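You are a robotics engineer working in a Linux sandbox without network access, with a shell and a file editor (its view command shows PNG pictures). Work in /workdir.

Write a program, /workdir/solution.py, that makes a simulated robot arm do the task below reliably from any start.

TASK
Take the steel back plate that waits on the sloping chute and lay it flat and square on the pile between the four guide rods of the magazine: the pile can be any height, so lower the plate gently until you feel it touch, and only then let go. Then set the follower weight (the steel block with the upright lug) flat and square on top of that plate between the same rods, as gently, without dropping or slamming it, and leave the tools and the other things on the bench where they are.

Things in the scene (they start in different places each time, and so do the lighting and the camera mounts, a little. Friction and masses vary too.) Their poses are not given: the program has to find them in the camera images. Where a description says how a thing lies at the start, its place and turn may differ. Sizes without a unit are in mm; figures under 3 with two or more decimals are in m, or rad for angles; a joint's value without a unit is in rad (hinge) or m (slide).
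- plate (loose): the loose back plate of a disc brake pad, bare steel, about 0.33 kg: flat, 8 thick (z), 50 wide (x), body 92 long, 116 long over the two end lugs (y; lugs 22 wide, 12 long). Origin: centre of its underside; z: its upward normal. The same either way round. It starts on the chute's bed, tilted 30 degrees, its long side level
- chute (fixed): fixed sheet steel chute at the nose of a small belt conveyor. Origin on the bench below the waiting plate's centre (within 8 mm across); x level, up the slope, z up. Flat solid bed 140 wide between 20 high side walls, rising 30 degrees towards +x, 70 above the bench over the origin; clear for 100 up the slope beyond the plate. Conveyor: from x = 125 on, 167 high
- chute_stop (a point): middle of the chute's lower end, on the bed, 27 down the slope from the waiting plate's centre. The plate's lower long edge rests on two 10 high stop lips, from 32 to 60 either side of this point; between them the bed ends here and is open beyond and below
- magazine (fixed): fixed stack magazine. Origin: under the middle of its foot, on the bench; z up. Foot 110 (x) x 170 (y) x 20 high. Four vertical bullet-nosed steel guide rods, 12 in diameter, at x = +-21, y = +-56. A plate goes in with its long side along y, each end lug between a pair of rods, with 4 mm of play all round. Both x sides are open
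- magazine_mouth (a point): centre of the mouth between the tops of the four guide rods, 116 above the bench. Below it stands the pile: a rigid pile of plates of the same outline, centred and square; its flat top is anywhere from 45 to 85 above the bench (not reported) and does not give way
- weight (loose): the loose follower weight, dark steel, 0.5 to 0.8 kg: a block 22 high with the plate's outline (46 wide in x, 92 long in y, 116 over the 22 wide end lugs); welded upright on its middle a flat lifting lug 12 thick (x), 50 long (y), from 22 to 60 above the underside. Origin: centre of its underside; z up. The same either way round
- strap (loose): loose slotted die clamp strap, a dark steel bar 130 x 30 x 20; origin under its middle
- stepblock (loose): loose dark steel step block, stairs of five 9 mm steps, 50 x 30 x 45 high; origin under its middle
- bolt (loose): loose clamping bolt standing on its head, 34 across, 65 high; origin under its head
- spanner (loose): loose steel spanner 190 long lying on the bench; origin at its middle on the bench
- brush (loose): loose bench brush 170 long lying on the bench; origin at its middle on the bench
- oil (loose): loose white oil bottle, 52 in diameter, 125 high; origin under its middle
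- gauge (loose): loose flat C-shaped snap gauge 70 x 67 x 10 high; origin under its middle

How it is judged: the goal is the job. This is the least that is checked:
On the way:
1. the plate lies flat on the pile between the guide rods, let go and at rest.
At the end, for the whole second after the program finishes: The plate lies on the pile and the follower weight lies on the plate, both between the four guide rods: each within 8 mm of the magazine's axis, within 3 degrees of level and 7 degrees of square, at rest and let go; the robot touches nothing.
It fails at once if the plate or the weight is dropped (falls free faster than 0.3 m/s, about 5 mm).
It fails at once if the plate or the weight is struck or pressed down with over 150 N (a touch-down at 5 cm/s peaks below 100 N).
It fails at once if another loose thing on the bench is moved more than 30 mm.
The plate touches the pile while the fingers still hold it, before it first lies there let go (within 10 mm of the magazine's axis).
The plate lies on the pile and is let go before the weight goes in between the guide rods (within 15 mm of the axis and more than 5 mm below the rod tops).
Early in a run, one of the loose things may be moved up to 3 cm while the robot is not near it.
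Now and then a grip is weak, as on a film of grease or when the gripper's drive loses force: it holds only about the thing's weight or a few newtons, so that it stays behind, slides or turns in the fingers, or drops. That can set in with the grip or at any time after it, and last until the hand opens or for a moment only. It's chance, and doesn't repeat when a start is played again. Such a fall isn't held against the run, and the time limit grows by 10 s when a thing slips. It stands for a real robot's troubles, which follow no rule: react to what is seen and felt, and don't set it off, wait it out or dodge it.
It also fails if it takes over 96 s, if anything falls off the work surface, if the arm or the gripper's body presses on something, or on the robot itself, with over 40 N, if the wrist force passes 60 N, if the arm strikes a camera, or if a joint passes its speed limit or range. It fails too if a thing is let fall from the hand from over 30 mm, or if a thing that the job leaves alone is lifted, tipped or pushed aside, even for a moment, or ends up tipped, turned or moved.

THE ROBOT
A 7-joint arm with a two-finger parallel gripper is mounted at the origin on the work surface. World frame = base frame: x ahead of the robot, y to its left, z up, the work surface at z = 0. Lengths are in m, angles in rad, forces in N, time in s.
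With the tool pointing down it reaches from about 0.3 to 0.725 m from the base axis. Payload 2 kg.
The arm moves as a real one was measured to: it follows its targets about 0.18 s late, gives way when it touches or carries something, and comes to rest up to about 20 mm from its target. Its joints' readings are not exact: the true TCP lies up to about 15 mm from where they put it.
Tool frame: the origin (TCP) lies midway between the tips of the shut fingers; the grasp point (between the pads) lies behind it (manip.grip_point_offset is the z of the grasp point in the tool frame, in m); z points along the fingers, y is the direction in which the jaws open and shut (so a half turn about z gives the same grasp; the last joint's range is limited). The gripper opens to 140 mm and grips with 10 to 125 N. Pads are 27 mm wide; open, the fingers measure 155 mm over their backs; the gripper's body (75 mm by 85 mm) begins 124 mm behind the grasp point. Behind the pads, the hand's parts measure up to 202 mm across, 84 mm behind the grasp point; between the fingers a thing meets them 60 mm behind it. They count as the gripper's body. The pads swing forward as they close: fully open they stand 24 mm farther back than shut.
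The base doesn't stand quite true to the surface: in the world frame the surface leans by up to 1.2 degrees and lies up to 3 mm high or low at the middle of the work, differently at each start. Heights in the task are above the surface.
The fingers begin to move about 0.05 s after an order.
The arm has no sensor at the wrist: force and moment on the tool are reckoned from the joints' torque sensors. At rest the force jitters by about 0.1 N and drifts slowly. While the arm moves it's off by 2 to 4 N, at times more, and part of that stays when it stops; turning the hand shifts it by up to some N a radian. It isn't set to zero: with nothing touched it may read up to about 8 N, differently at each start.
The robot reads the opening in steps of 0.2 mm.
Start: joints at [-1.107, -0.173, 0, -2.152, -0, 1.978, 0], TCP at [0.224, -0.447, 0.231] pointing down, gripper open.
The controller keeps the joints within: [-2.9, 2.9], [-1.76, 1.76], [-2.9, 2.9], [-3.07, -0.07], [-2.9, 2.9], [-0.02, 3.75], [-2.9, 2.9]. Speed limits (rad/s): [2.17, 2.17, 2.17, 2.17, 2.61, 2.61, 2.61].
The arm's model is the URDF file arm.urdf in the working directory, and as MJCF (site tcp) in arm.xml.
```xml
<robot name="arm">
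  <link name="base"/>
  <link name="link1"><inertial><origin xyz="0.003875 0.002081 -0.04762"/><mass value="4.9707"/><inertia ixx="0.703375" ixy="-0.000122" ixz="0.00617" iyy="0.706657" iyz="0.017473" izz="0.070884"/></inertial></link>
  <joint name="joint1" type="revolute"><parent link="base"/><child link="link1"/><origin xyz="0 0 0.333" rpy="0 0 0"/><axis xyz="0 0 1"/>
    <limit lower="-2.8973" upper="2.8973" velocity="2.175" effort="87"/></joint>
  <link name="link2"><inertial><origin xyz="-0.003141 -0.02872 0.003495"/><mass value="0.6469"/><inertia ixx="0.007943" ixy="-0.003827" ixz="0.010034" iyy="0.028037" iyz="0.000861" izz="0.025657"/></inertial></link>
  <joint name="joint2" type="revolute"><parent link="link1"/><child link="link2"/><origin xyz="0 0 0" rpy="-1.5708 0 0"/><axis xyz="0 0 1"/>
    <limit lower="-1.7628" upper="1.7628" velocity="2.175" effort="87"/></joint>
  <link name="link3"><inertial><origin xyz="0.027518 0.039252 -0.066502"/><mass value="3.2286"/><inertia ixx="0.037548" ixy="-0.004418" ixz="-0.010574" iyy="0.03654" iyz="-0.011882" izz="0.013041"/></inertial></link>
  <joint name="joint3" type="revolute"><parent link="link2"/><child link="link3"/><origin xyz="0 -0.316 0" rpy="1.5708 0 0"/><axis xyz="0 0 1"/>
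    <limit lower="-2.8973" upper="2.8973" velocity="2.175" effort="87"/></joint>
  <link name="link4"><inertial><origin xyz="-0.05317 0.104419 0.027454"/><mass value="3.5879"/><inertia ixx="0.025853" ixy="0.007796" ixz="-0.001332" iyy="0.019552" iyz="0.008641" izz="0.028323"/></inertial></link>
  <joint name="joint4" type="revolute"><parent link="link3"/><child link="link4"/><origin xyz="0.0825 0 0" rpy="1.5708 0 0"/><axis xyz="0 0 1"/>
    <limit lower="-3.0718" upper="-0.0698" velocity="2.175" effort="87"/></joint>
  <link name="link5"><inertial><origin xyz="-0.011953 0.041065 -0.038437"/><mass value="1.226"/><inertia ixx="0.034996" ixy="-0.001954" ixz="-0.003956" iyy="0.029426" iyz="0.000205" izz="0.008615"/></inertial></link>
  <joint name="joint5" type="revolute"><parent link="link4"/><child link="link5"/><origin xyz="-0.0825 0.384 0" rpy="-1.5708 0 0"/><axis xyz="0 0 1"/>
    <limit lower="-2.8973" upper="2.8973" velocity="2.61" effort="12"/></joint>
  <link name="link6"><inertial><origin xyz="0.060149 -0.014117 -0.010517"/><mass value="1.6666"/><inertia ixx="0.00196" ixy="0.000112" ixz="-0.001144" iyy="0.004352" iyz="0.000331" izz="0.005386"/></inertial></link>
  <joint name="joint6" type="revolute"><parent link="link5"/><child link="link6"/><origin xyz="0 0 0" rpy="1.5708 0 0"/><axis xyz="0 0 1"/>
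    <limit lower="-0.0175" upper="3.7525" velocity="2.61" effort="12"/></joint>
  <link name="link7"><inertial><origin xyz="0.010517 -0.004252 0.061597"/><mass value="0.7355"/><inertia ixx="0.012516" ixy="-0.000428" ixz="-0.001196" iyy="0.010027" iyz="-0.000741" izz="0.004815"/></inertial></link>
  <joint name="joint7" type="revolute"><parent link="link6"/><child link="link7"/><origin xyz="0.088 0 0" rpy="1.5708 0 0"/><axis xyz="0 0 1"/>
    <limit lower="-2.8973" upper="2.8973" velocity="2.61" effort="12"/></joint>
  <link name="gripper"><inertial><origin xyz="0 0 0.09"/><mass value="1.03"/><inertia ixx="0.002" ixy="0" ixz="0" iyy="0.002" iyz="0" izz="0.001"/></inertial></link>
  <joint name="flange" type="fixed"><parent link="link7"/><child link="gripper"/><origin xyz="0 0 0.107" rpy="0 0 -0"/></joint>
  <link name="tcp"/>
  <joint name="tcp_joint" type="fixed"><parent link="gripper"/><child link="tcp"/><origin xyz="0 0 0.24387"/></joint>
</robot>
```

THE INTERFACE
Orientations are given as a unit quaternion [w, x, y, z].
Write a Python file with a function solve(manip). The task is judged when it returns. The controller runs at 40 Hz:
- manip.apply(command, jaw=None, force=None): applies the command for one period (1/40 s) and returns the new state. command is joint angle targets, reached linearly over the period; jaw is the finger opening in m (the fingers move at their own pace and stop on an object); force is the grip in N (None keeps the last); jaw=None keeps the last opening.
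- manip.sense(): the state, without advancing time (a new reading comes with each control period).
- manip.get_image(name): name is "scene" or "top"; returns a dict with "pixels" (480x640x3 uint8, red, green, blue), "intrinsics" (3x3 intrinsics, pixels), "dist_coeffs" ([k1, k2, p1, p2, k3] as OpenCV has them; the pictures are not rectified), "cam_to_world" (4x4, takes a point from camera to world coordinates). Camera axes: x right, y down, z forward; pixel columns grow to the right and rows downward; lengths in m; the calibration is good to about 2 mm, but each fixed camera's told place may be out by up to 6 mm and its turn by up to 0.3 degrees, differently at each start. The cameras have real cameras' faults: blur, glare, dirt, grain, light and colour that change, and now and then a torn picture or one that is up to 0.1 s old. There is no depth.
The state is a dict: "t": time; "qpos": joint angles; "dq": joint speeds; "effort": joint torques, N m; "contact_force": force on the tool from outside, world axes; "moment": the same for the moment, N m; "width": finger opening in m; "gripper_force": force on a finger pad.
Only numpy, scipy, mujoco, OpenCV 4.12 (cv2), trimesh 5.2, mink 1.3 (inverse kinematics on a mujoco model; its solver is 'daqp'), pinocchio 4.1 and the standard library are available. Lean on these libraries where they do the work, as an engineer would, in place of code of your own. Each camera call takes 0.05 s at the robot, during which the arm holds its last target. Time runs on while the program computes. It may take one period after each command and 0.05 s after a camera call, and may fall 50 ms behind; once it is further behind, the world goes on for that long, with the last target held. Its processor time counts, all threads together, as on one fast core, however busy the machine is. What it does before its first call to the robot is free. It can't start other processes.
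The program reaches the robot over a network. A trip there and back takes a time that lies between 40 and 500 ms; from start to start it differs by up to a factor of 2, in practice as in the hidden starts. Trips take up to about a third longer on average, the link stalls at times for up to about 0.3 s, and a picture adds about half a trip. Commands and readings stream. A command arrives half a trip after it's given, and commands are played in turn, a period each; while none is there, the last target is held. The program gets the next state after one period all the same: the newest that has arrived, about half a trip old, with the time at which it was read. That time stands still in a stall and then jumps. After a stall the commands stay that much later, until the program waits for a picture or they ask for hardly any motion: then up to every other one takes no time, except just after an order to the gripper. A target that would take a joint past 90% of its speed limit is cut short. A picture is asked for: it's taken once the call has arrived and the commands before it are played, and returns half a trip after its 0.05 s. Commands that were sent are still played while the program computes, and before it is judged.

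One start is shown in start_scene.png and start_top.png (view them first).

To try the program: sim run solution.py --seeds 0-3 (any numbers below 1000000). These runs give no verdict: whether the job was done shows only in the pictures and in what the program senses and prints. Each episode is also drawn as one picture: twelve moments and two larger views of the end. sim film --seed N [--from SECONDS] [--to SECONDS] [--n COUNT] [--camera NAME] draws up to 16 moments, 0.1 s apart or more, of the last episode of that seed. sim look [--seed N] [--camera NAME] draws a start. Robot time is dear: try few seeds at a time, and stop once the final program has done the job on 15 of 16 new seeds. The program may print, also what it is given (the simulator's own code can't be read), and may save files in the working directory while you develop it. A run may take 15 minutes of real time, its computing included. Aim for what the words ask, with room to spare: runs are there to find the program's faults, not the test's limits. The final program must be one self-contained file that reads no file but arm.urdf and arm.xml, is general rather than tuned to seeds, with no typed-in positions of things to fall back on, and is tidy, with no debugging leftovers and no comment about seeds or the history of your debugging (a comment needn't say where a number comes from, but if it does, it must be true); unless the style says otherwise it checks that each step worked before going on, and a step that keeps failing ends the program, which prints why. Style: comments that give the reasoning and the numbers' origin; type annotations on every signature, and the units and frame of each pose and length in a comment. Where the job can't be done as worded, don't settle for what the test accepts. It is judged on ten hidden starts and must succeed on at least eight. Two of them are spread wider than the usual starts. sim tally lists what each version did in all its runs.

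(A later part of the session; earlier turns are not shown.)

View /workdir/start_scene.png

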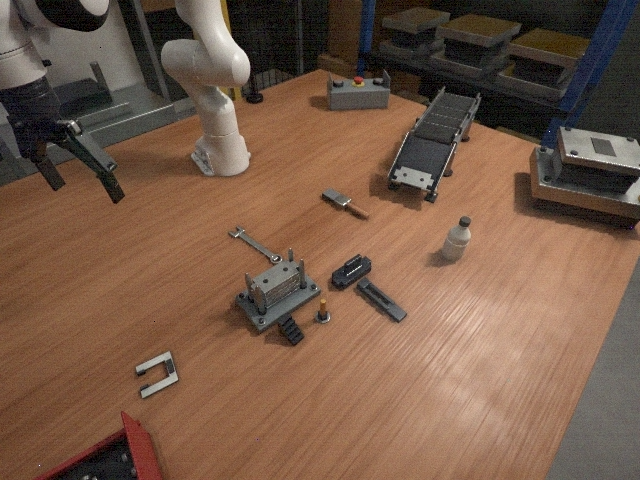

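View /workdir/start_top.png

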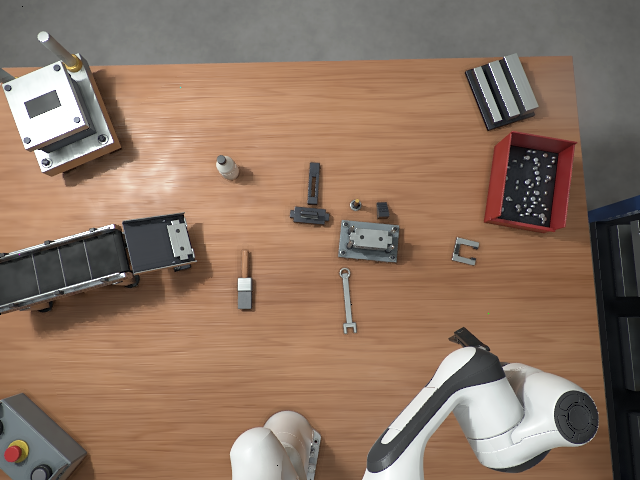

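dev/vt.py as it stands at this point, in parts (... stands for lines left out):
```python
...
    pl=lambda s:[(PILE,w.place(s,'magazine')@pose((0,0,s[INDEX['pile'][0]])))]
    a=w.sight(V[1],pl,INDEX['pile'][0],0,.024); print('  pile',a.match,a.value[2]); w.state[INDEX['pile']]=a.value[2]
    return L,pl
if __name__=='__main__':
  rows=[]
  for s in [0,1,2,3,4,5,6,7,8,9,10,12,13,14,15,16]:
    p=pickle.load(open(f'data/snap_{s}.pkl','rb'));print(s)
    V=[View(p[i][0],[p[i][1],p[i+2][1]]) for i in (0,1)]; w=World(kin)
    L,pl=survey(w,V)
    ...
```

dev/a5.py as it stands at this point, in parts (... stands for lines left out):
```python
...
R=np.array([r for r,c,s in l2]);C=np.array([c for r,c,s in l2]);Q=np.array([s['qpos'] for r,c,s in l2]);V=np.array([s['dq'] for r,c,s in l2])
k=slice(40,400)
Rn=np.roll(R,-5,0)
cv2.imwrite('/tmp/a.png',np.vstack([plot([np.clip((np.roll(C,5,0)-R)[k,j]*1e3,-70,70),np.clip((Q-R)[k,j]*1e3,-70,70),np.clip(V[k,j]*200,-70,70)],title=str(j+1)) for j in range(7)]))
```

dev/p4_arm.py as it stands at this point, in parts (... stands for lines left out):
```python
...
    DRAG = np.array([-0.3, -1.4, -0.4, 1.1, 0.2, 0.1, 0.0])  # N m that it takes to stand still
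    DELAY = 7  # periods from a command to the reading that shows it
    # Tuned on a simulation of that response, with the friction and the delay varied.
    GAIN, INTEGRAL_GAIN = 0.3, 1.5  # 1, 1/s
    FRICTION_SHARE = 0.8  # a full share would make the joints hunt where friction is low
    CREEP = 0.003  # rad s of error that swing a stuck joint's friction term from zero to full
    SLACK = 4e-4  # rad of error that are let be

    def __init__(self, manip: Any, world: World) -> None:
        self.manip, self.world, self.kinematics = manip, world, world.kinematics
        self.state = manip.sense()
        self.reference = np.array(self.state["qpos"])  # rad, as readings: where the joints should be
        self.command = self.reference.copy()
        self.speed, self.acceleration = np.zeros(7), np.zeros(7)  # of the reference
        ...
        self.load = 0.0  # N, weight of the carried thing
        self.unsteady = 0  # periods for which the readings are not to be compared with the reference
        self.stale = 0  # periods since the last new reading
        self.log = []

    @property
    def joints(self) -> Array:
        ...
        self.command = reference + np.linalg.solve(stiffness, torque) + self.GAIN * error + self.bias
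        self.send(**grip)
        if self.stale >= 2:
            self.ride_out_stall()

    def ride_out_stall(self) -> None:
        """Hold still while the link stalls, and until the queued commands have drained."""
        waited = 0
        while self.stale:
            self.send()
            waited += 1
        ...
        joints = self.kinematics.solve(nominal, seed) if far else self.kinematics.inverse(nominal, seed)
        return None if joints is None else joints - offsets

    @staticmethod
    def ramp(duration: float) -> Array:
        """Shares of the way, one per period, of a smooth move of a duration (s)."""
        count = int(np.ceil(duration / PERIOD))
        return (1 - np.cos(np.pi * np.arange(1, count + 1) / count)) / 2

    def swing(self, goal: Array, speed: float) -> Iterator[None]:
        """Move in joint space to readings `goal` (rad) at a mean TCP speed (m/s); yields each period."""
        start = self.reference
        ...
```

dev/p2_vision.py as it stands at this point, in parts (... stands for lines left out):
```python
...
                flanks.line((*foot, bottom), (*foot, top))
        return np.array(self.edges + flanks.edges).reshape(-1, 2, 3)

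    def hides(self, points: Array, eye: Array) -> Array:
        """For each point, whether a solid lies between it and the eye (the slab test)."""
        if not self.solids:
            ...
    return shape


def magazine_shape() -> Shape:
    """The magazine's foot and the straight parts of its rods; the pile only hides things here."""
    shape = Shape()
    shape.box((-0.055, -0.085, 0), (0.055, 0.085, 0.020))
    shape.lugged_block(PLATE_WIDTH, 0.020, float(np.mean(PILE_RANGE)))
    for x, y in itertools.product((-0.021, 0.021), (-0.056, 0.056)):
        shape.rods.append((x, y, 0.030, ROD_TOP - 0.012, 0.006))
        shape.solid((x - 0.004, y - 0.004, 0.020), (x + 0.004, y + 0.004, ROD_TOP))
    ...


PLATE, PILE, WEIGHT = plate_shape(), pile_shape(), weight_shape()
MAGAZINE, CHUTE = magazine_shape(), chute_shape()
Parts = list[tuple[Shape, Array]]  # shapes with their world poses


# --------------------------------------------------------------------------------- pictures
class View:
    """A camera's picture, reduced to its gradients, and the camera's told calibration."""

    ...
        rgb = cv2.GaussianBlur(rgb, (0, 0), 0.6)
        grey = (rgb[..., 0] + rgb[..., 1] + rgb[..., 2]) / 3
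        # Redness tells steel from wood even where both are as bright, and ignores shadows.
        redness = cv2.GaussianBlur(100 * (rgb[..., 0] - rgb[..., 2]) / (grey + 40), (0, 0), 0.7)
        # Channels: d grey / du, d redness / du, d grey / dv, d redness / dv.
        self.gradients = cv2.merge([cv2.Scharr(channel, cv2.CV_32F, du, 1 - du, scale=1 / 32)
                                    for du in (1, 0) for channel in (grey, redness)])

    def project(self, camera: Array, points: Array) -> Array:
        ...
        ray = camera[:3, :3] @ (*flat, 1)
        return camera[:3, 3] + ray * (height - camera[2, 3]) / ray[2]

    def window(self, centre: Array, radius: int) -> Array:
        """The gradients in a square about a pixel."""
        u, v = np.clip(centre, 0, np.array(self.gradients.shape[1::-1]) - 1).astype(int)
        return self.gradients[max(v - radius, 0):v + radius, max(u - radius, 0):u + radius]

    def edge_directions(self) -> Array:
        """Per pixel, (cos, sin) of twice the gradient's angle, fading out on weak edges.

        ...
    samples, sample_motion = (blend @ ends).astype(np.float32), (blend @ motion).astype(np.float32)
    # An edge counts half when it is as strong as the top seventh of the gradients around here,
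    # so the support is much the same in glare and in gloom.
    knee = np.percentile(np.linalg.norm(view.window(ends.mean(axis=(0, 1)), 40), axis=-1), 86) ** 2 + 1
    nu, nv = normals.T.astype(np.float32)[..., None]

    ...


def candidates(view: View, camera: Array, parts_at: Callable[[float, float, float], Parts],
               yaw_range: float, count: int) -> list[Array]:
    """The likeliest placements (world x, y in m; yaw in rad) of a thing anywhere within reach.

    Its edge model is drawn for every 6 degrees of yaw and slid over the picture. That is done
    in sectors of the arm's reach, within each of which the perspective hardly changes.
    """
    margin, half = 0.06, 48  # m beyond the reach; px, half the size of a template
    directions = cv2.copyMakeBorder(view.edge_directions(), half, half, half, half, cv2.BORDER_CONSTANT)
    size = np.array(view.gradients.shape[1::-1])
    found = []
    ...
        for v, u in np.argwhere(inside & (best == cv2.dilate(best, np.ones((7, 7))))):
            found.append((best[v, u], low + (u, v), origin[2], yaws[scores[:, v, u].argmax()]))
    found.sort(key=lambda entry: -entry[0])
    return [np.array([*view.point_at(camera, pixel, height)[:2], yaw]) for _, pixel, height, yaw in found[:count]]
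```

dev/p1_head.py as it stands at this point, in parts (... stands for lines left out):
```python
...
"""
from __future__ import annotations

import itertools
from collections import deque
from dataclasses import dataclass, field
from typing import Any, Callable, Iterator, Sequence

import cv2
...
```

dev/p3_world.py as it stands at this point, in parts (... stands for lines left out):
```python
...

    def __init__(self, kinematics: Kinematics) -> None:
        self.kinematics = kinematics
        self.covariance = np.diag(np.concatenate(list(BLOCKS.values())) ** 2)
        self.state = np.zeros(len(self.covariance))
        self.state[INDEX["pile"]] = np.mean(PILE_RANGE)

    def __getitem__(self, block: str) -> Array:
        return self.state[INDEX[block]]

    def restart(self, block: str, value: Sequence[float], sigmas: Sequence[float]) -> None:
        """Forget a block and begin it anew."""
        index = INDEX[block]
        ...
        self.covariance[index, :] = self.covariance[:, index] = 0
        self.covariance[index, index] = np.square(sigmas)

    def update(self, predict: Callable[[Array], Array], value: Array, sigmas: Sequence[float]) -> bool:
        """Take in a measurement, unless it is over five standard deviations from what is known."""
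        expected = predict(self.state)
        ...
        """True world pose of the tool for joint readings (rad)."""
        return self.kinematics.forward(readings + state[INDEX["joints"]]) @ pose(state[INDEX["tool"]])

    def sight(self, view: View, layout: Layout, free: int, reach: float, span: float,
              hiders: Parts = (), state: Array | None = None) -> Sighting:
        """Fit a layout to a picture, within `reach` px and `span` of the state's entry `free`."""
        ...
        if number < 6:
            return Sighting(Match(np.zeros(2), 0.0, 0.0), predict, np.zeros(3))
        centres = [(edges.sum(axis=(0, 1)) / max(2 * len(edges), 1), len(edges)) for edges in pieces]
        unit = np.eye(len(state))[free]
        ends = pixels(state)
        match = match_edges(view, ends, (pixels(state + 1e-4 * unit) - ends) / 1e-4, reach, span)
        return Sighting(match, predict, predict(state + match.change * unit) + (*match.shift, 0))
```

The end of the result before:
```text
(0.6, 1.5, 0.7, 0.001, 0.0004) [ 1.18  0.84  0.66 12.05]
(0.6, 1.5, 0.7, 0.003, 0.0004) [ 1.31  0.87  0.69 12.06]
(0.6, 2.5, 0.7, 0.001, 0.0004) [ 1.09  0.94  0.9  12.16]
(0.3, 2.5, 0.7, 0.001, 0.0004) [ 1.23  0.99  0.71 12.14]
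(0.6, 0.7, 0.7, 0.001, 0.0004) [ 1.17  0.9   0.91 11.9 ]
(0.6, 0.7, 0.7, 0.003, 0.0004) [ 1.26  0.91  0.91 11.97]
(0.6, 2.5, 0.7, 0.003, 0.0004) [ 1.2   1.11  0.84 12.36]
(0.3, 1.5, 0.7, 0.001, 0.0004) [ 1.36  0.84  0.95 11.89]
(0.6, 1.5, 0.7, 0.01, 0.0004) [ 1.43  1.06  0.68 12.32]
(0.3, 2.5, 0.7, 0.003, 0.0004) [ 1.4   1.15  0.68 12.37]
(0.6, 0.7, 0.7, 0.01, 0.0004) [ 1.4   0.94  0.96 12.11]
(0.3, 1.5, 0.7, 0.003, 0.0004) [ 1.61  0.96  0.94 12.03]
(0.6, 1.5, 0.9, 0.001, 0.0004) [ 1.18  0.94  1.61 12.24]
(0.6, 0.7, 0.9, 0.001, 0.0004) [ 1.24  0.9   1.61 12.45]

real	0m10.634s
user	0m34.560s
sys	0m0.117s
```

```bash
cd /workdir; cat > dev/a6.py <<'E'
exec(open('dev/vt.py').read().split("if __name__")[0])
T=[]
for s in [5,7,10,15,4,0,14,16]:
    p=pickle.load(open(f'data/snap_{s}.pkl','rb'))
    V=[View(p[i][0],[p[i][1],p[i+2][1]]) for i in (0,1)]; w=World(kin)
    L,pl=survey(w,V,False); P=w.place(w.state,'plate')
    u,v=np.meshgrid(np.arange(.05,-.3,-.001),np.arange(-.175,.175,.001)); px=V[0].project(w.camera(w.state,V[0]),transform(P,np.dstack([u,v,0*u+.055]))).astype('f4')
    a=cv2.remap(p[0][1]['pixels'],px,None,cv2.INTER_CUBIC)[...,::-1].copy()
    for x in (50,150,250): cv2.drawMarker(a,(x,175),(0,255,0),0,36)
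    T.append(a)
cv2.imwrite('/tmp/a.png',np.vstack([np.hstack(T[:4]),np.hstack(T[4:])]))
E
python dev/a6.py >/dev/null
```

View /tmp/a.png

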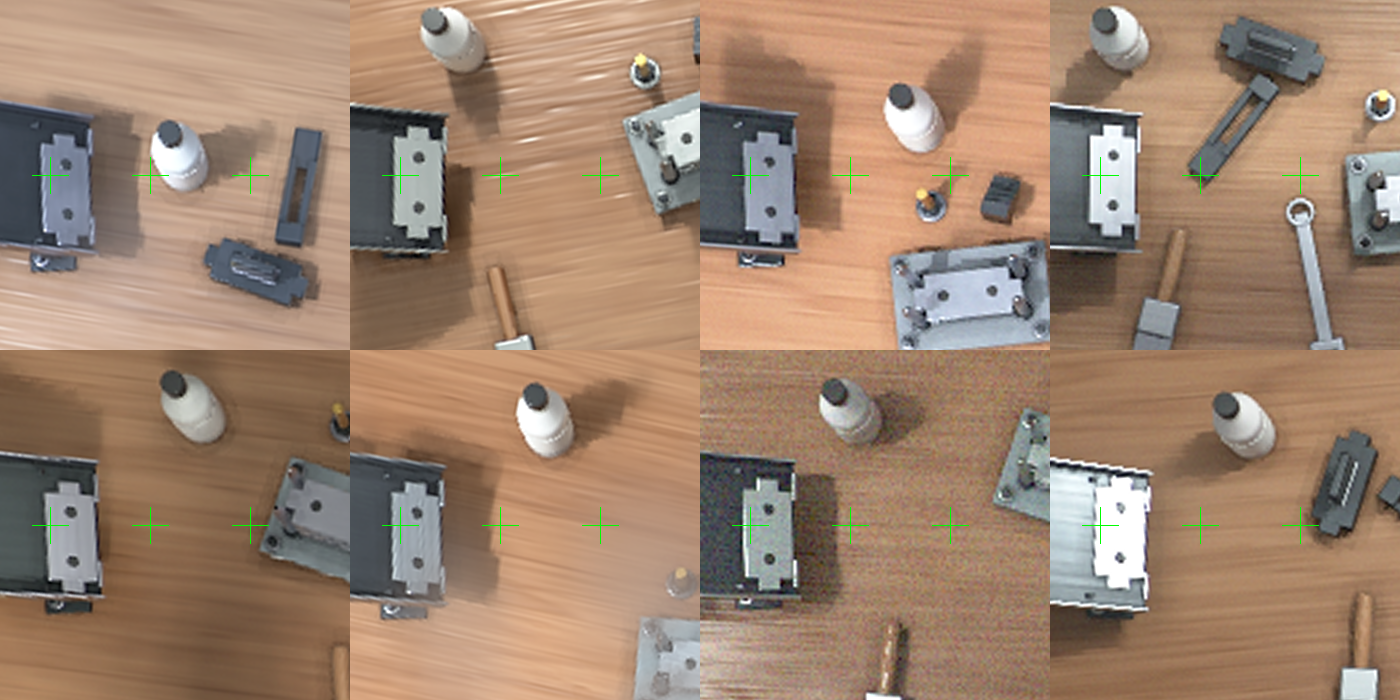

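```bash
cd /workdir; python - <<'E'
import re
s=open('dev/p4_arm.py').read()
s=s.replace("0.3, 1.5  # 1","0.5, 1.5  # 1").replace("FRICTION_SHARE = 0.8","FRICTION_SHARE = 0.7").replace("CREEP = 0.003","CREEP = 0.002")
s=s.replace("        self.log = []\n","        self.held_width: float | None = None  # m, the opening to be expected while a thing is held\n        self.log = []\n")
s=s.replace('''            self.ride_out_stall()

''','''            self.ride_out_stall()
        if self.held_width is not None and self.state["width"] < self.held_width - 0.005:
            self.held_width, self.load = None, 0.0
            raise StepFailed("it slipped out of the fingers")

''',1)
s=s[:s.index('    def swing')]+'''    def stop_here(self) -> None:
        """Make the measured position the reference, so that the loop stops pushing on what it met."""
        self.reference = self.joints.copy()
        self.history.extend([self.reference] * self.DELAY)
        self.speed, self.acceleration = np.zeros(7), np.zeros(7)

    def swing(self, goal: Array, speed: float = 0.35) -> None:
        """Move in an arc to joint readings (rad) at a mean TCP speed (m/s), rising or falling evenly."""
        start = self.reference
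        first, last = (self.world.tool(self.world.state, joints)[:3, 3] for joints in (start, goal))
        # Mean joint speeds of 0.8 rad/s (1.1 at the last joint) peak at under 70% of the limits.
        turning = np.max(np.abs(goal - start) / np.array([0.8] * 6 + [1.1]))
        for share in self.ramp(0.4 + max(np.linalg.norm(last - first) / speed, turning)):
            tool = self.world.tool(self.world.state, start + share * (goal - start))
            tool[2, 3] = first[2] + share * (last[2] - first[2])
            self.step(self.readings_for(tool))

    def line(self, goal: Array, speed: float = 0.12) -> None:
        """Move straight to a world pose at a mean speed (m/s)."""
        start = self.target
        way, turn = goal[:3, 3] - start[:3, 3], turn_between(start, goal)
        for share in self.ramp(0.25 + max(np.linalg.norm(way) / speed, np.linalg.norm(turn) / 0.5)):
            tool = pose(turn=share * turn) @ start
            tool[:3, 3] = start[:3, 3] + share * way
            self.step(self.readings_for(tool))

    def rise_to(self, height: float) -> None:
        """Move straight up until the TCP is at a world height (m), unless it is there already."""
        if self.target[2, 3] < height:
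            self.line(shifted(self.target, UP * (height - self.target[2, 3])))

    def feel(self, way: Array, distance: float, speed_at: Callable[[float], float],
             force_at: Callable[[float], float] = lambda gone: 3.5, give: float = 0.0) -> bool:
        """Advance along a unit vector (world axes) until something is touched; False if nothing is.

        The speed (m/s) and the force that counts as a touch (N) are functions of the way gone (m),
        which ends at `distance`. The tool yields to sideways force by up to `give` (m). As the
        force reading wanders by 2 to 4 N, a touch must also have stopped the tool, or be far harder.
        """
        start, baseline, aside = self.target, self.force, np.zeros(3)
        gone, speed, overtime = 0.0, 0.0, 0
        trail: deque[tuple[float, float]] = deque(maxlen=4)  # time (s), way really gone (m)
        for count in itertools.count():
            speed += np.clip(speed_at(gone) - speed, -0.15 * PERIOD, 0.15 * PERIOD)
            gone = min(gone + speed * PERIOD, distance)
            self.step(self.readings_for(shifted(start, way * gone + aside)))
            trail.append((self.state["t"], float((self.tool - start)[:3, 3] @ way)))
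            if count < 2 * self.DELAY:  # setting off shifts the reading
                baseline = baseline + 0.3 * (self.force - baseline)
            force = self.force - baseline
            against = -force @ way
            stopped = trail[-1][1] - trail[0][1] < 0.004 * (trail[-1][0] - trail[0][0])
            if against > force_at(trail[-1][1]) + (0 if stopped else 8):
                self.stop_here()
                return True
            sideways = force + against * way
            excess = np.linalg.norm(sideways) - 3.5
            if excess > 0:
                aside = aside + 0.002 * PERIOD * excess * sideways / np.linalg.norm(sideways)  # 2 mm/s per N
                aside *= min(1.0, give / np.linalg.norm(aside))
            overtime += gone == distance
            if overtime > self.DELAY + 2:
                break
        return False

    def set_jaws(self, opening: float, force: float) -> float:
        """Order an opening (m) and a grip (N); return the opening (m) at which the fingers rest."""
        self.step(self.reference, jaw=opening, force=force)
        widths: deque[float] = deque(maxlen=4)
        for count in range(round(3 / PERIOD)):
            self.step(self.reference)
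            if not self.stale:
                widths.append(self.state["width"])
            if count > self.DELAY + 4 and np.ptp(widths) < 3e-4:
                break
        return self.state["width"]


'''
s=s.replace('''        self.state = manip.sense()
        self.reference''','''        self.state = manip.sense()
        self.reference''')
open('dev/p4_arm.py','w').write(s)
s=open('dev/p2_vision.py').read()
s=s.replace("        redness = cv2.GaussianBlur(","        self.redness = cv2.GaussianBlur(").replace("for channel in (grey, redness)])","for channel in (grey, self.redness)])")
s=s.replace('''    def window(self, centre: Array, radius: int) -> Array:
        """The gradients in a square about a pixel."""
        u, v = np.clip(centre, 0, np.array(self.gradients.shape[1::-1]) - 1).astype(int)
        return self.gradients[max(v - radius, 0):v + radius, max(u - radius, 0):u + radius]
''','''    def edge_strengths(self, centre: Array, radius: int) -> Array:
        """The gradients' sizes in a square about a pixel."""
        return np.linalg.norm(window(self.gradients, centre, radius), axis=-1)

    def steel_share(self, pixels: Array) -> float:
        """0..1: how far some pixels (n, 2) are from the redness of the wood around them."""
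        wood = np.percentile(window(self.redness, pixels.mean(axis=0), 60), 70)
        redness = cv2.remap(self.redness, pixels[None].astype(np.float32), None, cv2.INTER_LINEAR)
        return float(np.clip(1.3 - 1.3 * redness / max(wood, 5), 0, 1).mean())
''')
s=s.replace('''class View:''','''def window(image: Array, centre: Array, radius: int) -> Array:
    """The part of an image in a square about a pixel."""
    u, v = np.clip(centre, 0, np.array(image.shape[1::-1]) - 1).astype(int)
    return image[max(v - radius, 0):v + radius, max(u - radius, 0):u + radius]


class View:''')
s=s.replace("np.linalg.norm(view.window(ends.mean(axis=(0, 1)), 40), axis=-1)","view.edge_strengths(ends.mean(axis=(0, 1)), 40)")
s=s.replace('''    def edge_directions(self)''','''    @functools.cached_property
    def edge_directions(self)''').replace("view.edge_directions()","view.edge_directions")
s=s.replace('''    def hides(''','''    def face_points(self) -> Array:
        """A grid of points (n, 3) on the top face of the first solid, which is the main body."""
        low, high = self.solids[0]
        shares = itertools.product(np.linspace(0.1, 0.9, 5), np.linspace(0.1, 0.9, 9), [1.0])
        return low + np.array(list(shares)) * (high - low)

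    def hides(''')
open('dev/p2_vision.py','w').write(s)
s=open('dev/p1_head.py').read()
s=s.replace("import itertools","import functools\nimport itertools").replace("Callable, Iterator, Sequence","Callable, Sequence")
open('dev/p1_head.py','w').write(s)
E
cat > dev/p5_eyes.py <<'E'
# ---------------------------------------------------------------------------------- looking
@dataclass
class Load:
    """One of the two things to be loaded; lengths in m, in its own frame."""

    name: str
    shape: Shape
    width: float  # between the faces that are gripped
    opening: float  # of the jaws, before and after
    tip_height: float  # of the fingertips above its underside, when held
    height: float
    weight: float  # N
    slope: float = 0.0  # rad, of what it now rests on


class Eyes:
    """Takes pictures and turns them into measurements for the filter."""

    # Edge support: true fits gave 0.4 to 1 in the sample pictures, fits to bare wood under 0.3.
    SEEN = 0.33
    PIXEL_NOISE = 0.45  # px, scatter of the fits in those pictures
    FIXED_SIGMAS = (0.03, 0.03, 0.2)  # m, m, rad: wide enough to leave a placement to the pictures

    def __init__(self, arm: Arm) -> None:
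        self.arm, self.world = arm, arm.world

    def look(self, camera: str, shots: int = 1) -> View:
        """A view from a camera; the arm's reading is renewed to go with it."""
        view = View(camera, [self.arm.manip.get_image(camera) for _ in range(shots)])
        self.arm.state = self.arm.manip.sense()
        return view

    def resting(self, load: Load) -> Layout:
        """Layout of a load where it rests."""
        tilt = pose(turn=(0, -load.slope, 0))
        return lambda state: [(load.shape, self.world.place(state, load.name) @ tilt)]

    def held(self, load: Load) -> Layout:
        """Layout of a load in the hand, at the present joint readings."""
        readings = self.arm.joints
        return lambda state: [(load.shape, self.world.tool(state, readings) @ self.world.in_hand(state))]

    def fingers(self) -> Layout:
        """Layout of the fingers, at the present readings."""
        readings, shape = self.arm.joints, fingers_shape(self.arm.state["width"])
        return lambda state: [(shape, self.world.tool(state, readings))]

    def magazine(self, state: Array) -> Parts:
        """Layout of the magazine."""
        return [(MAGAZINE, self.world.place(state, "magazine"))]

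    def pile(self, state: Array) -> Parts:
        """Layout of the pile's top."""
        return [(PILE, self.world.place(state, "magazine") @ pose(UP * state[INDEX["pile"]]))]

    def accept(self, sighting: Sighting, free_noise: float = 0.018) -> bool:
        """Pass a well-supported sighting to the filter; `free_noise` is that of its free parameter."""
        noise = (self.PIXEL_NOISE, self.PIXEL_NOISE, free_noise)
        ok = sighting.match.support > self.SEEN and self.world.update(sighting.predict, sighting.value, noise)
        DEBUG(self, sighting, ok)
        return ok

    def find(self, name: str, layouts: Sequence[tuple[Layout, float, float]], top: View, scene: View,
             taken: Sequence[tuple[Array, float]] = ()) -> int:
        """Search the whole reach for a thing and put it into the filter; return which layout fitted.

        Each layout comes with its height above the bench (m) and its range of yaw (rad). Places
        that are `taken` (world x, y; radius; m) by other things of like outline are passed over.
        """
        world, yaw_index = self.world, INDEX[name][2]
        camera = world.camera(world.state, top)
        best_score, best = 0.0, None
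        for number, (layout, height, yaw_range) in enumerate(layouts):
            for place in candidates(top, camera, lambda *place: layout(world.trial(name, (*place, height))),
                                    yaw_range, taken):
                above = world.sight(top, layout, yaw_index, 2, 0.08, state=world.trial(name, (*place, height)))
                state = world.trial(name, (*place[:2], above.value[2], height))
                aslant = world.sight(scene, layout, yaw_index, 7, 0, state=state)
                shape, where = layout(state)[0]
                # Thin tools can line up with half the edges, but they leave wood inside the outline.
                steel = top.steel_share(top.project(camera, transform(where, shape.face_points())))
                score = above.match.support + aslant.match.support + 0.6 * steel
                DEBUG(self, 'cand', name, number, place, above.match.support, aslant.match.support, steel)
                if score > best_score and min(above.match.support, aslant.match.support) > self.SEEN:
                    best_score, best = score, (number, state[INDEX[name]])
        if best is None or best_score < 1.25:
            raise StepFailed(f"the {name} is not to be seen lying flat within reach")
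        world.restart(name, best[1], (*self.FIXED_SIGMAS, 0.001))
        return best[0]

    def measure(self, name: str, layout: Layout, top: View, scene: View) -> None:
        """Measure a thing that was just found, in both views."""
        for view, reach in ((top, 2), (scene, 7)):
            if not self.accept(self.world.sight(view, layout, INDEX[name][2], reach, 0.06)):
                raise StepFailed(f"the cameras disagree on where the {name} is")

    def track(self, view: View, block: str, layout: Layout, wide: tuple[float, float],
              sigmas: Sequence[float], hiders: Parts) -> bool:
        """Measure a known thing in one view; False if it is not seen.

        If it fits clearly better further off, within `wide` (px, rad), it has moved: its block
        of the state is then begun anew with the given standard deviations.
        """
        free = INDEX[block][2]
        near = self.world.sight(view, layout, free, 2, 0.04, hiders)
        far = self.world.sight(view, layout, free, *wide, hiders)
        DEBUG(self, 'track', block, near.match, far.match)
        if far.match.support < near.match.support + 0.08 and self.accept(near):
            return True
        if far.match.support < self.SEEN + 0.1:
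            return False
        self.world.restart(block, self.world[block], sigmas)
        self.accept(far)
        self.world.restart(block, self.world[block], sigmas)
        return self.accept(self.world.sight(view, layout, free, 2, 0.04, hiders))

    def track_resting(self, load: Load, scene: View) -> bool:
        """Check a resting load, which may have been pushed by 3 cm (16 px), in the scene view."""
        hiders = self.fingers()(self.world.state) + self.magazine(self.world.state)
        return self.track(scene, load.name, self.resting(load), (16, 0.3), (*self.FIXED_SIGMAS, 0.001), hiders)

    def track_held(self, load: Load, scene: View) -> bool:
        """Measure how a load sits in the hand, where it may have slid or swung, in the scene view."""
        return self.track(scene, "grip", self.held(load), (9, 0.4), (0.015, 0.015, 0.3), self.fingers()(self.world.state))

    def track_fingers(self, view: View, hiders: Parts = ()) -> bool:
        """Measure the fingers in a view, searching as far as the filter is unsure of them."""
        layout, free = self.fingers(), INDEX["joints"][6]
        spread = self.world.spread(self.world.sight(view, layout, free, 0, 0, hiders).predict)[1]
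        reach = np.clip(3.5 * np.sqrt(spread.diagonal()[:2].max()), 2, 12)
        return self.accept(self.world.sight(view, layout, free, reach, 0, hiders), free_noise=1.0)

    def lies_in_magazine(self, load: Load, views: Sequence[View]) -> bool:
        """Whether a load is seen lying on the pile.

        With both views its height is measured as well, which tells a plate from the pile's own top.
        """
        world = self.world
        trial = copy.copy(world)
        trial.state, trial.covariance = world.state.copy(), world.covariance.copy()
        pile = world["pile"][0]
        # It may lie anywhere within the rods' play: 4 mm and 4 degrees.
        trial.restart(load.name, (*world["magazine"][:3], pile), (0.003, 0.003, 0.04, 0.008))
        hiders = self.fingers()(world.state) + [(RODS, world.place(world.state, "magazine"))]
        for view in views:
            sighting = trial.sight(view, lambda state: [(load.shape, trial.place(state, load.name))],
                                   INDEX[load.name][2], 3, 0.07, hiders)
            DEBUG(self, sighting, 'inmag')
            noise = (self.PIXEL_NOISE, self.PIXEL_NOISE, 0.018)
            if sighting.match.support < self.SEEN or not trial.update(sighting.predict, sighting.value, noise):
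                return False
        DEBUG(self, 'inmag', trial[load.name] - (*world["magazine"][:3], pile))
        return len(views) == 1 or abs(trial[load.name][3] - pile) < PLATE_THICKNESS / 2


E
cat > dev/p6_job.py <<'E'
# -------------------------------------------------------------------------------------- job
class Job:
    """The steps of the job, each with its check."""

    CLEAR = 0.150  # m above the bench: 25 mm over the oil bottle, the tallest loose thing
    ATTEMPTS = 4
    SOFT_GRIP, FIRM_GRIP = 15.0, 70.0  # N

    def __init__(self, manip: Any, world: World) -> None:
        self.world = world
        self.arm = Arm(manip, world)
        self.eyes = Eyes(self.arm)
        self.lookout = self.arm.reference.copy()  # the start, where the arm hides nothing
        # The plate is taken with 6 of its 8 mm between the pads, so that only it meets the pile;
        # the weight by the top 28 mm of its lug, with the fingertips well above the 20 mm strap.
        self.plate = Load("plate", PLATE, PLATE_WIDTH, 0.070, 0.002, PLATE_THICKNESS, 3.2, CHUTE_SLOPE)
        self.weight = Load("weight", WEIGHT, LUG_THICKNESS, 0.044, 0.032, LUG_TOP, 6.4)

    def run(self) -> None:
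        """Do the whole job."""
        views = self.retrying("survey the bench", self.survey)
        self.calibrate(views)
        for load in (self.plate, self.weight):
            self.put_in(load)

    def retrying(self, what: str, step: Callable[[], Any]) -> Any:
        """Run a step that only looks, again with new pictures if it fails."""
        for _ in range(self.ATTEMPTS - 1):
            try:
                return step()
            except StepFailed as failure:
                print(f"Could not {what}: {failure}; looking again.")
        return step()

    def bench_height(self, place: Array) -> float:
        """World z (m) of the bench under a world pose."""
        return self.world.standing(self.world.state, *place[:2, 3], 0, 0)[2, 3]

    def rise_clear(self, hanging: float = 0.0) -> None:
        """Rise until the hand, and what hangs this far (m) below the TCP, clears all that stands."""
        self.arm.rise_to(self.bench_height(self.arm.target) + self.CLEAR + hanging)

    def nearest(self, tools: Sequence[Array]) -> tuple[int, Array]:
        """Of several equally good world poses of the tool, the easiest to reach, and its readings."""
        options = [(np.abs(readings - self.arm.reference).max() + 0.3 * abs(readings[6]), number, readings)
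                   for number, tool in enumerate(tools)
                   if (readings := self.arm.readings_for(tool, far=True)) is not None]
        if not options:
            raise StepFailed("it is out of reach")
        return min(options, key=lambda option: option[0])[1:]

    # ..................................................................... finding things
    def survey(self) -> tuple[View, View]:
        """Find the magazine, the pile's height, the plate and the weight."""
        world, eyes = self.world, self.eyes
        world.reset()
        top, scene = eyes.look("top", 2), eyes.look("scene", 2)
        eyes.find("magazine", [(eyes.magazine, 0.0, np.pi)], top, scene)
        eyes.measure("magazine", eyes.magazine, top, scene)
        rods = [(RODS, world.place(world.state, "magazine"))]
        if not eyes.accept(world.sight(scene, eyes.pile, INDEX["pile"][0], 0, 0.024, rods), free_noise=0.001):
            raise StepFailed("the pile's top is not to be seen")
        self.locate(self.plate, [CHUTE_SLOPE], top, scene, None)
        self.locate(self.weight, [0.0], top, scene, self.plate)
        return top, scene

    def locate(self, load: Load, slopes: Sequence[float], top: View, scene: View, other: Load | None) -> None:
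        """Find a load on the chute or on the bench, as `slopes` (rad) allows, away from `other`."""
        def on_chute(state: Array) -> Parts:
            """The plate with the chute's walls, which tell up the slope from down."""
            place = self.world.place(state, load.name) @ pose(turn=(0, -CHUTE_SLOPE, 0))
            return [(load.shape, place), (CHUTE, place)]

        def on_bench(state: Array) -> Parts:
            """The load lying level."""
            return [(load.shape, self.world.place(state, load.name))]

        layouts = [(on_chute, CHUTE_HEIGHT, 2 * np.pi) if slope else (on_bench, 0.0, np.pi) for slope in slopes]
        taken = [(self.world["magazine"][:2], 0.06)] + ([(self.world[other.name][:2], 0.04)] if other else [])
        load.slope = slopes[self.eyes.find(load.name, layouts, top, scene, taken)]
        self.eyes.measure(load.name, self.eyes.resting(load), top, scene)

    def show_poses(self, bearing: float, views: Sequence[View]) -> list[Array]:
        """World poses of the tool near a bearing (rad) that show both cameras the fingers, best first.

        An upright hand hides its fingers from the top camera, so it leans back by 0.75 rad. The
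        best poses have the plainest background behind the fingertips.
        """
        rated = []
        for aside, radius, height in itertools.product(np.linspace(-0.2, 0.2, 5), (0.60, 0.64, 0.68), (0.19, 0.23)):
            tool = pose(turn=(0, 0, bearing + aside)) @ pose((radius, 0, height), (0, -0.75, 0)) @ pose(turn=(np.pi, 0, 0))
            tips = transform(tool, np.array([(0, side * self.plate.opening / 2, -0.02) for side in (-1, 1)]))
            clutter = sum(view.edge_strengths(pixel, 12).mean() / np.median(view.edge_strengths(pixel, 80))
                          for view in views for pixel in view.project(view.told_pose, tips))
            rated.append((clutter + 5 * abs(aside), tool))
        return [tool for _, tool in sorted(rated, key=lambda entry: entry[0])]

    def calibrate(self, views: Sequence[View]) -> None:
        """Learn the errors of the joint readings by showing the fingers near the magazine and the weight."""
        arm, eyes = self.arm, self.eyes
        arm.hold(PERIOD, jaw=self.plate.opening)
        bearings = sorted(np.arctan2(self.world[name][1], self.world[name][0]) for name in ("magazine", "weight"))
        for bearing in bearings:
            goals = (goal for tool in self.show_poses(bearing, views)[::3] if (goal := arm.readings_for(tool, far=True)) is not None)
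            for goal in itertools.islice(goals, self.ATTEMPTS):
                arm.swing(goal)
                arm.settle(tolerance=0.005)
                scene = eyes.look("scene")
                if all([eyes.track_fingers(scene), eyes.track_fingers(eyes.look("top"))]):
                    break
                print("The fingers were not seen clearly; showing them elsewhere.")
            else:
                raise StepFailed("the fingers are not to be seen in both cameras")
        eyes.track_resting(self.plate, scene)

    # ........................................................................ handling things
    def put_in(self, load: Load) -> None:
        """Bring a load into the magazine, taking it up again if it stays behind or falls."""
        for _ in range(self.ATTEMPTS):
            try:
                self.pick(load)
                self.lay(load)
                break
            except StepFailed as failure:
                if self.arm.held_width is not None:  # opening the hand now would drop it
                    raise StepFailed(f"the {load.name} is still in the hand: {failure}") from failure
                print(f"Trouble with the {load.name}: {failure}; looking for it.")
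                self.withdraw(load)
                if self.retrying(f"find the {load.name}", lambda: self.recover(load)):
                    break
        else:
            raise StepFailed(f"the {load.name} was not in the magazine after {self.ATTEMPTS} attempts")
        self.world.state[INDEX["pile"]] += load.height  # the next load lies on this one

    def withdraw(self, load: Load) -> None:
        """Take the empty hand up and out of the cameras' way."""
        self.arm.hold(0.3)
        self.arm.set_jaws(load.opening, self.SOFT_GRIP)
        self.rise_clear(0.04)
        self.arm.swing(self.lookout, speed=0.45)
        self.arm.hold(0.2)

    def recover(self, load: Load) -> bool:
        """Look for a lost load. True if it lies in the magazine; else it is located for a new pick."""
        top, scene = self.eyes.look("top", 2), self.eyes.look("scene", 2)
        if self.eyes.lies_in_magazine(load, [top, scene]):
            print(f"The {load.name} lies in the magazine.")
            return True
        if load is self.plate:
            self.locate(load, [CHUTE_SLOPE, 0.0], top, scene, self.weight)
        else:
            self.locate(load, [0.0], top, scene, None)
        return False

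    def pick(self, load: Load) -> None:
        """Grip a load where it rests and lift it clear."""
        arm, eyes, world = self.arm, self.eyes, self.world
        thin = load is self.plate  # too thin to be gripped by sight: the fingertips feel for its bed

        def tool_at(height: float, flip: Array) -> Array:
            """World pose of the tool with the open fingertips at a height (m) above the load's underside."""
            # On the chute the hand keeps 1 mm up the slope, so the jaws ease the plate off its stops.
            offset = (0.001 if load.slope else 0.0, 0, height - pad_setback(load.opening))
            return eyes.resting(load)(world.state)[0][1] @ pose(offset) @ JAWS_ACROSS @ flip

        # On the slope the lower finger hangs 22 mm below the TCP.
        hover = 0.115 if load.slope else self.CLEAR
        flips = (np.eye(4), HALF_TURN)
        choice, goal = self.nearest([tool_at(hover, flip) for flip in flips])
        arm.hold(PERIOD, jaw=load.opening, force=self.SOFT_GRIP)
        arm.swing(goal)
        arm.settle(tolerance=0.003)
        scene = eyes.look("scene")
        eyes.track_fingers(scene)
        if not load.slope and not eyes.track_resting(load, scene):  # on the chute the hand hides it
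            raise StepFailed("it is no longer seen where it was")

        # The pads swing forward as they close.
        open_height = load.tip_height + pad_setback(load.opening) - pad_setback(load.width)
        near = (0.0 if thin else load.height) + 0.028
        if not load.slope:  # a load that was pushed aside is followed above the clutter
            arm.line(tool_at(hover, flips[choice]))
        arm.line(tool_at(near, flips[choice]))
        arm.settle(tolerance=0.0015, patience=0.8)
        down = arm.target[:3, 2]
        if thin:
            if not arm.feel(down, near + 0.010, lambda gone: 0.025):
                raise StepFailed("the fingertips found nothing where it should rest")
            bed, grasp = arm.tool[:3, 3], tool_at(0.0, flips[choice])
            depth = (bed - grasp[:3, 3]) @ down
            DEBUG(self, 'bed depth mm', depth * 1e3, (bed - grasp[:3, 3]) @ grasp[:3, :3] * 1e3)
            arm.line(shifted(grasp, down * (depth - open_height)), speed=0.03)
        else:
            if arm.feel(down, near - open_height, lambda gone: 0.04):
                raise StepFailed("a finger landed on something")
            depth = 0.0
        arm.settle(tolerance=0.0008, patience=1.0)

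        width = arm.set_jaws(0.0, self.SOFT_GRIP)
        DEBUG(self, 'width', width, arm.force)
        if abs(width - load.width) > 0.003:
            raise StepFailed(f"the jaws closed to {1000 * width:.0f} mm, not {1000 * load.width:.0f}")
        arm.stop_here()
        arm.hold(0.25, force=self.FIRM_GRIP)
        # Where it sits in the hand: from the pictures along its length, and by touch in depth.
        inside = np.linalg.inv(arm.tool) @ shifted(eyes.resting(load)(world.state)[0][1], down * depth)
        swing = np.arctan2(-inside[0, 2], -inside[2, 2])
        world.restart("grip", (inside[0, 3], inside[2, 3], swing), (0.0025, 0.0007 if thin else 0.0015, 0.012))
        DEBUG(self, 'grip', world['grip'] * 1e3, inside[1, 3] * 1e3)
        arm.held_width, arm.load = width, load.weight
        # Straight up, slowly at first: away from the chute's stops and from close neighbours.
        arm.line(shifted(arm.target, UP * 0.012), speed=0.04)
        self.rise_clear(load.tip_height + 0.013 * bool(load.slope))

    def lay(self, load: Load) -> None:
        """Lower the held load between the rods until it is felt to touch, then let go and check."""
        arm, eyes, world = self.arm, self.eyes, self.world

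        def tool_at(height: float, flip: Array) -> Array:
            """World pose of the tool that holds the load on the magazine's axis, at a height (m) above the bench."""
            place = world.place(world.state, "magazine") @ pose(UP * height) @ flip
            return place @ np.linalg.inv(world.in_hand(world.state))

        def in_magazine() -> Array:
            """Pose of the held load in the magazine's frame."""
            return np.linalg.inv(world.place(world.state, "magazine")) @ eyes.held(load)(world.state)[0][1]

        flips = (np.eye(4), HALF_TURN)
        choice, goal = self.nearest([tool_at(self.CLEAR, flip) for flip in flips])
        arm.swing(goal, speed=0.25)
        start = ROD_TOP + 0.018  # room to get going before the rods' noses
        stops: list[float] = []
        for _ in range(self.ATTEMPTS):
            arm.settle(tolerance=0.002)
            scene = eyes.look("scene", 2)
            eyes.track_fingers(scene, eyes.held(load)(world.state))
            if not eyes.track_held(load, scene):
                print(f"The {load.name} is not seen clearly in the hand; going by feel.")
            DEBUG(self, 'grip', world['grip'] * 1e3)
            arm.line(tool_at(start, flips[choice]))
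            arm.settle(patience=1.0)
            pile = world["pile"][0]
            # At the noses a firmer push lets them steer the load in; the last 8 mm go at half speed.
            touched = arm.feel(-world.place(world.state, "magazine")[:3, 2], start - pile + 0.035,
                               speed_at=lambda gone: 0.03 if start - gone > pile + 0.008 else 0.016,
                               force_at=lambda gone: 8.0 if start - gone > ROD_TOP - 0.015 else 3.5, give=0.008)
            height = in_magazine()[2, 3]
            DEBUG(self, 'touch', touched, 'rel', in_magazine()[:3, 3] * 1e3, 'pile', pile * 1e3)
            # A stop well above the pile is a jam, unless it comes twice at one height below the noses.
            repeated = height < ROD_TOP - 0.018 and any(abs(height - stop) < 0.002 for stop in stops)
            if touched and (height < pile + 0.006 or repeated):
                break
            print(f"The {load.name} stopped {1000 * (height - pile):.0f} mm above the pile; lifting it to try again.")
            stops.append(height)
            arm.line(shifted(arm.target, UP * (self.CLEAR - height)), speed=0.06)
        else:
            raise StepFailed("it does not go down onto the pile")

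        # The pile takes the weight over, and a light grip lets the load bed down flat before the jaws open.
        arm.held_width, arm.load = None, 0.0
        arm.hold(0.4, force=10.0)
        if arm.set_jaws(load.opening, self.SOFT_GRIP) < load.opening - 0.005:
            raise StepFailed("the jaws did not open")
        arm.stop_here()
        arm.line(shifted(arm.target, UP * (ROD_TOP + 0.075 - height - load.tip_height)))
        arm.hold(0.2)
        if not eyes.lies_in_magazine(load, [eyes.look("scene", 2)]):
            raise StepFailed("it is not seen lying on the pile")


def solve(manip: Any) -> None:
    """Lay the plate and then the follower weight into the magazine; say why if that fails."""
    job = Job(manip, World(Kinematics()))
    try:
        job.run()
        print("Done: the plate and the weight lie in the magazine.")
    except StepFailed as failure:
        print(f"Stopped: {failure}.")
    finally:
        DEBUG(job, 'end')
E
python - <<'E'
s=open('/workdir/dev/p3_world.py').read()
a=s.index('        self.covariance = np.diag(np.conc'); b=s.index('    def __getitem__')
s=s[:a]+'''        self.reset()

    def reset(self) -> None:
        """Forget all that was measured."""
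'''+s[a:]
s=s.replace('''    def restart(''','''    def trial(self, block: str, value: Sequence[float]) -> Array:
        """A copy of the state with one block replaced."""
        state = self.state.copy()
        state[INDEX[block]] = value
        return state

    def restart(''')
a=s.index('    def update('); b=s.index('        self.last')
s=s[:a]+'''    def spread(self, predict: Callable[[Array], Array]) -> tuple[Array, Array]:
        """A prediction's derivatives by the state, and its covariance."""
        steps = 1e-6 * np.eye(len(self.state))
        slopes = (np.array([predict(self.state + step) for step in steps]) - predict(self.state)).T / 1e-6
        return slopes, slopes @ self.covariance @ slopes.T

    def update(self, predict: Callable[[Array], Array], value: Array, sigmas: Sequence[float]) -> bool:
        """Take in a measurement, unless it is over five standard deviations from what is known."""
        slopes, spread = self.spread(predict)
        spread = spread + np.diag(np.square(sigmas))
        surprise = value - predict(self.state)
'''+s[b:]
s=s.replace('''    def sight(''','''    @staticmethod
    def in_hand(state: Array) -> Array:
        """Pose of the held thing in the tool frame; the jaws leave it free only in their own plane."""
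        along, depth, swing = state[INDEX["grip"]]
        return pose((along, 0, depth), (0, swing, 0)) @ np.linalg.inv(JAWS_ACROSS)

    def sight(''')
s=s.replace("        unit = np.eye(len(state))[free]\n","        unit = np.eye(len(state))[free]\n        DEBUG(self, 'sight', view, layout, hiders)\n")
open('/workdir/dev/p3_world.py','w').write(s)
s=open('/workdir/dev/p2_vision.py').read()
s=s.replace('''def magazine_shape() -> Shape:
    """The magazine's foot and the straight parts of its rods; the pile only hides things here."""
    shape = Shape()
    shape.box((-0.055, -0.085, 0), (0.055, 0.085, 0.020))
    shape.lugged_block(PLATE_WIDTH, 0.020, float(np.mean(PILE_RANGE)))
''','''def magazine_shape(with_pile: bool) -> Shape:
    """The magazine's foot and the straight parts of its rods; a pile of middling height only hides edges."""
    shape = Shape()
    shape.box((-0.055, -0.085, 0), (0.055, 0.085, 0.020))
    if with_pile:
        shape.lugged_block(PLATE_WIDTH, 0.020, float(np.mean(PILE_RANGE)))
''').replace("MAGAZINE, CHUTE = magazine_shape(), chute_shape()","MAGAZINE, RODS, CHUTE = magazine_shape(with_pile=True), magazine_shape(with_pile=False), chute_shape()")
s=s.replace("yaw_range: float, count: int) -> list[Array]:","yaw_range: float, taken: Sequence[tuple[Array, float]]) -> list[Array]:")
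s=s.replace("hardly changes.\n","hardly changes. Places\n    that are `taken` (world x, y; radius; m) are passed over.\n")
s=s.replace('''    return [np.array([*view.point_at(camera, pixel, height)[:2], yaw]) for _, pixel, height, yaw in found[:count]]
''','''    places = (np.array([*view.point_at(camera, pixel, height)[:2], yaw]) for _, pixel, height, yaw in found)
    free = (place for place in places if all(np.linalg.norm(place[:2] - spot) > radius for spot, radius in taken))
    return list(itertools.islice(free, 10))
''')
open('/workdir/dev/p2_vision.py','w').write(s)
s=open('/workdir/dev/p1_head.py').read()
s=s.replace("import functools","import copy\nimport functools")
open('/workdir/dev/p1_head.py','w').write(s)
E
cat > dev/debug.py <<'E'

import pickle,time
np.set_printoptions(precision=2,suppress=True,linewidth=200)
_D=dict(tiles=[],last=None,shots=[],ev=[],cand=[])
def DEBUG(o,*a):
    arm=getattr(o,'arm',None); t='%.1f'%arm.state['t'] if arm else ''
    if isinstance(a[0],Sighting):
        w=o.world; view,lay,hid=_D['last']; m=a[0].match
        print(t,view.name,len(lay(w.state)[0][0].edges),'sup %.2f'%m.support,m.shift,'%.3f'%m.change,a[1],*([w.last[1][:2]] if hasattr(w,'last') else []))
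        _D['tiles'].append((len(_D['shots'])-1,view.name,w.state.copy(),[(len(s.edges),p) for s,p in lay(w.state)],view.project(w.camera(w.state,view),np.concatenate([transform(p,e) for e,(_,p) in zip(visible_edges(lay(w.state),w.camera(w.state,view)[:3,3],hid),lay(w.state))])),view.raw,t+' %.2f '%m.support+str(a[1])))
    elif a[0]=='sight': _D['last']=a[1:]
    elif a[0]=='cand': _D['cand'].append(a[1:])
    elif a[0]=='end':
        n='data/run_%d.pkl'%(time.time_ns()//1000000%10**9); print('saved',n,'joints',o.world['joints']*1e3,'bench',o.world['bench']*1e3)
        pickle.dump((o.arm.log,_D),open(n,'wb'))
    else: print(t,*a); _D['ev'].append((len(arm.log),a[0]))
_vi=View.__init__
def _init(s,name,shots): _vi(s,name,shots); s.raw=shots[0]['pixels']; _D['shots'].append((name,shots))
View.__init__=_init
E
cat > dev/build.sh <<'E'
cd /workdir; cat dev/p1_head.py dev/p2_vision.py dev/p3_world.py dev/p4_arm.py dev/p5_eyes.py dev/p6_job.py > dev/all.py; cat dev/all.py dev/debug.py > dev/try.py
grep -v -e 'DEBUG(' -e 'self\.log' -e 'self\.last = ' -e '^    finally:$' dev/all.py > solution.py
E
sh dev/build.sh; cat > dev/off.py <<'E'
exec(open('dev/try.py').read())
import io,contextlib
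class M:
    def __init__(s,p): s.p={c:[i for n,i in p if n==c] for c in('top','scene')}
    def sense(s): return dict(t=0,qpos=np.array([-1.107,-0.173,0,-2.152,0,1.978,0]),contact_force=np.zeros(3),width=.14)
    def get_image(s,c): s.p[c].append(s.p[c].pop(0)); return s.p[c][0]
kin=Kinematics()
for s in [0,1,2,3,4,5,6,7,8,9,10,12,13,14,15,16]:
    j=Job(M(pickle.load(open(f'data/snap_{s}.pkl','rb'))),World(kin)); _D['cand'].clear(); t=time.process_time()
    with contextlib.redirect_stdout(io.StringIO()): V=j.survey()
    o=[]
    for n in ('magazine','plate','weight'):
        c=sorted([(a+b+.6*st,st,p) for nn,k,p,a,b,st in _D['cand'] if nn==n],key=lambda a:-a[0])
        o.append('%s %.2f(%.2f) / %.2f'%(n,c[0][0],c[0][1],max([0]+[x[0] for x in c if np.linalg.norm(x[2][:2]-c[0][2][:2])>.02])))
    t=time.process_time()-t; t2=time.process_time(); P=j.show_poses(-.3,V); g=j.arm.readings_for(P[0],True)
    with contextlib.redirect_stdout(io.StringIO()): r=[j.eyes.lies_in_magazine(l,v) for l in (j.plate,j.weight) for v in (V,V[1:])]
    print(s,*o,j.world['pile']*1e3,'%.1fs'%t,g,r)
E
python dev/off.py
```

```text
0 magazine 1.68(1.00) / 1.22 plate 2.33(1.00) / 1.41 weight 1.86(1.00) / 1.48 [82.72] 2.9s [-0.16 -0.32  0.11 -2.73  0.24  3.16 -0.18] [np.False_, True, np.False_, True]
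1 magazine 1.74(1.00) / 1.29 plate 2.40(1.00) / 1.38 weight 1.96(1.00) / 1.38 [48.26] 2.4s [-0.24 -0.1   0.03 -2.62  0.41  3.28 -0.34] [np.False_, True, np.True_, True]
2 magazine 1.72(1.00) / 1.21 plate 2.36(1.00) / 1.34 weight 1.88(1.00) / 1.33 [84.95] 2.3s [-0.44 -0.32  0.08 -2.73  0.17  3.16 -0.13] [np.False_, True, False, False]
3 magazine 1.66(1.00) / 1.36 plate 2.46(1.00) / 1.44 weight 1.76(1.00) / 1.03 [55.73] 2.6s [-0.42 -0.08  0.02 -2.48  0.01  3.15 -0.01] [np.False_, True, False, False]
4 magazine 1.78(1.00) / 1.52 plate 2.15(1.00) / 1.54 weight 1.86(1.00) / 1.35 [83.23] 2.6s [-0.51  0.    0.01 -2.51 -0.    3.26  0.  ] [np.False_, True, False, False]
5 magazine 1.57(1.00) / 1.18 plate 1.97(1.00) / 1.40 weight 1.78(1.00) / 1.34 [60.64] 2.6s [-0.51  0.    0.01 -2.51 -0.    3.26  0.  ] [np.False_, True, np.False_, True]
6 magazine 1.72(1.00) / 1.26 plate 2.28(1.00) / 1.43 weight 1.85(1.00) / 1.42 [45.29] 2.6s [-0.21  0.    0.01 -2.51 -0.    3.26  0.  ] [np.True_, True, np.True_, True]
7 magazine 1.72(1.00) / 1.49 plate 2.38(1.00) / 1.62 weight 1.60(1.00) / 1.23 [83.12] 2.6s [-0.54 -0.32  0.07 -2.73  0.15  3.16 -0.12] [np.False_, True, np.False_, True]
8 magazine 1.58(1.00) / 1.27 plate 2.36(1.00) / 1.87 weight 1.86(1.00) / 1.57 [52.71] 2.6s [-0.16 -0.2   0.08 -2.61  0.13  3.16 -0.1 ] [np.False_, True, False, False]
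9 magazine 1.74(1.00) / 1.25 plate 2.13(1.00) / 1.42 weight 1.85(1.00) / 1.44 [58.88] 2.6s [-0.16 -0.32  0.11 -2.73  0.24  3.16 -0.18] [np.False_, True, False, False]
10 magazine 1.71(1.00) / 1.51 plate 2.17(1.00) / 1.67 weight 1.97(1.00) / 0.88 [49.66] 2.6s [-0.35 -0.2   0.07 -2.61  0.1   3.16 -0.08] [np.False_, True, np.False_, True]
12 magazine 1.60(1.00) / 1.24 plate 2.47(1.00) / 1.44 weight 1.97(1.00) / 1.49 [70.54] 2.6s [-0.42 -0.08  0.02 -2.48  0.01  3.15 -0.01] [np.False_, True, False, False]
13 magazine 1.76(1.00) / 1.34 plate 2.58(1.00) / 1.45 weight 1.85(1.00) / 1.33 [62.08] 2.5s [-0.51  0.    0.01 -2.51 -0.    3.26  0.  ] [np.False_, True, np.False_, False]
14 magazine 1.68(1.00) / 1.32 plate 2.21(1.00) / 1.41 weight 1.87(1.00) / 1.27 [66.4] 2.6s [-0.44 -0.2   0.06 -2.61  0.09  3.16 -0.07] [np.False_, True, False, False]
15 magazine 1.66(1.00) / 1.41 plate 2.34(1.00) / 1.32 weight 1.87(1.00) / 1.20 [56.37] 2.9s [-0.21  0.    0.01 -2.51 -0.    3.26  0.  ] [np.False_, True, False, False]
16 magazine 1.56(1.00) / 1.36 plate 2.11(1.00) / 1.54 weight 1.82(1.00) / 1.53 [60.52] 2.7s [-0.11  0.    0.01 -2.51 -0.01  3.26  0.  ] [np.False_, True, False, False]
```

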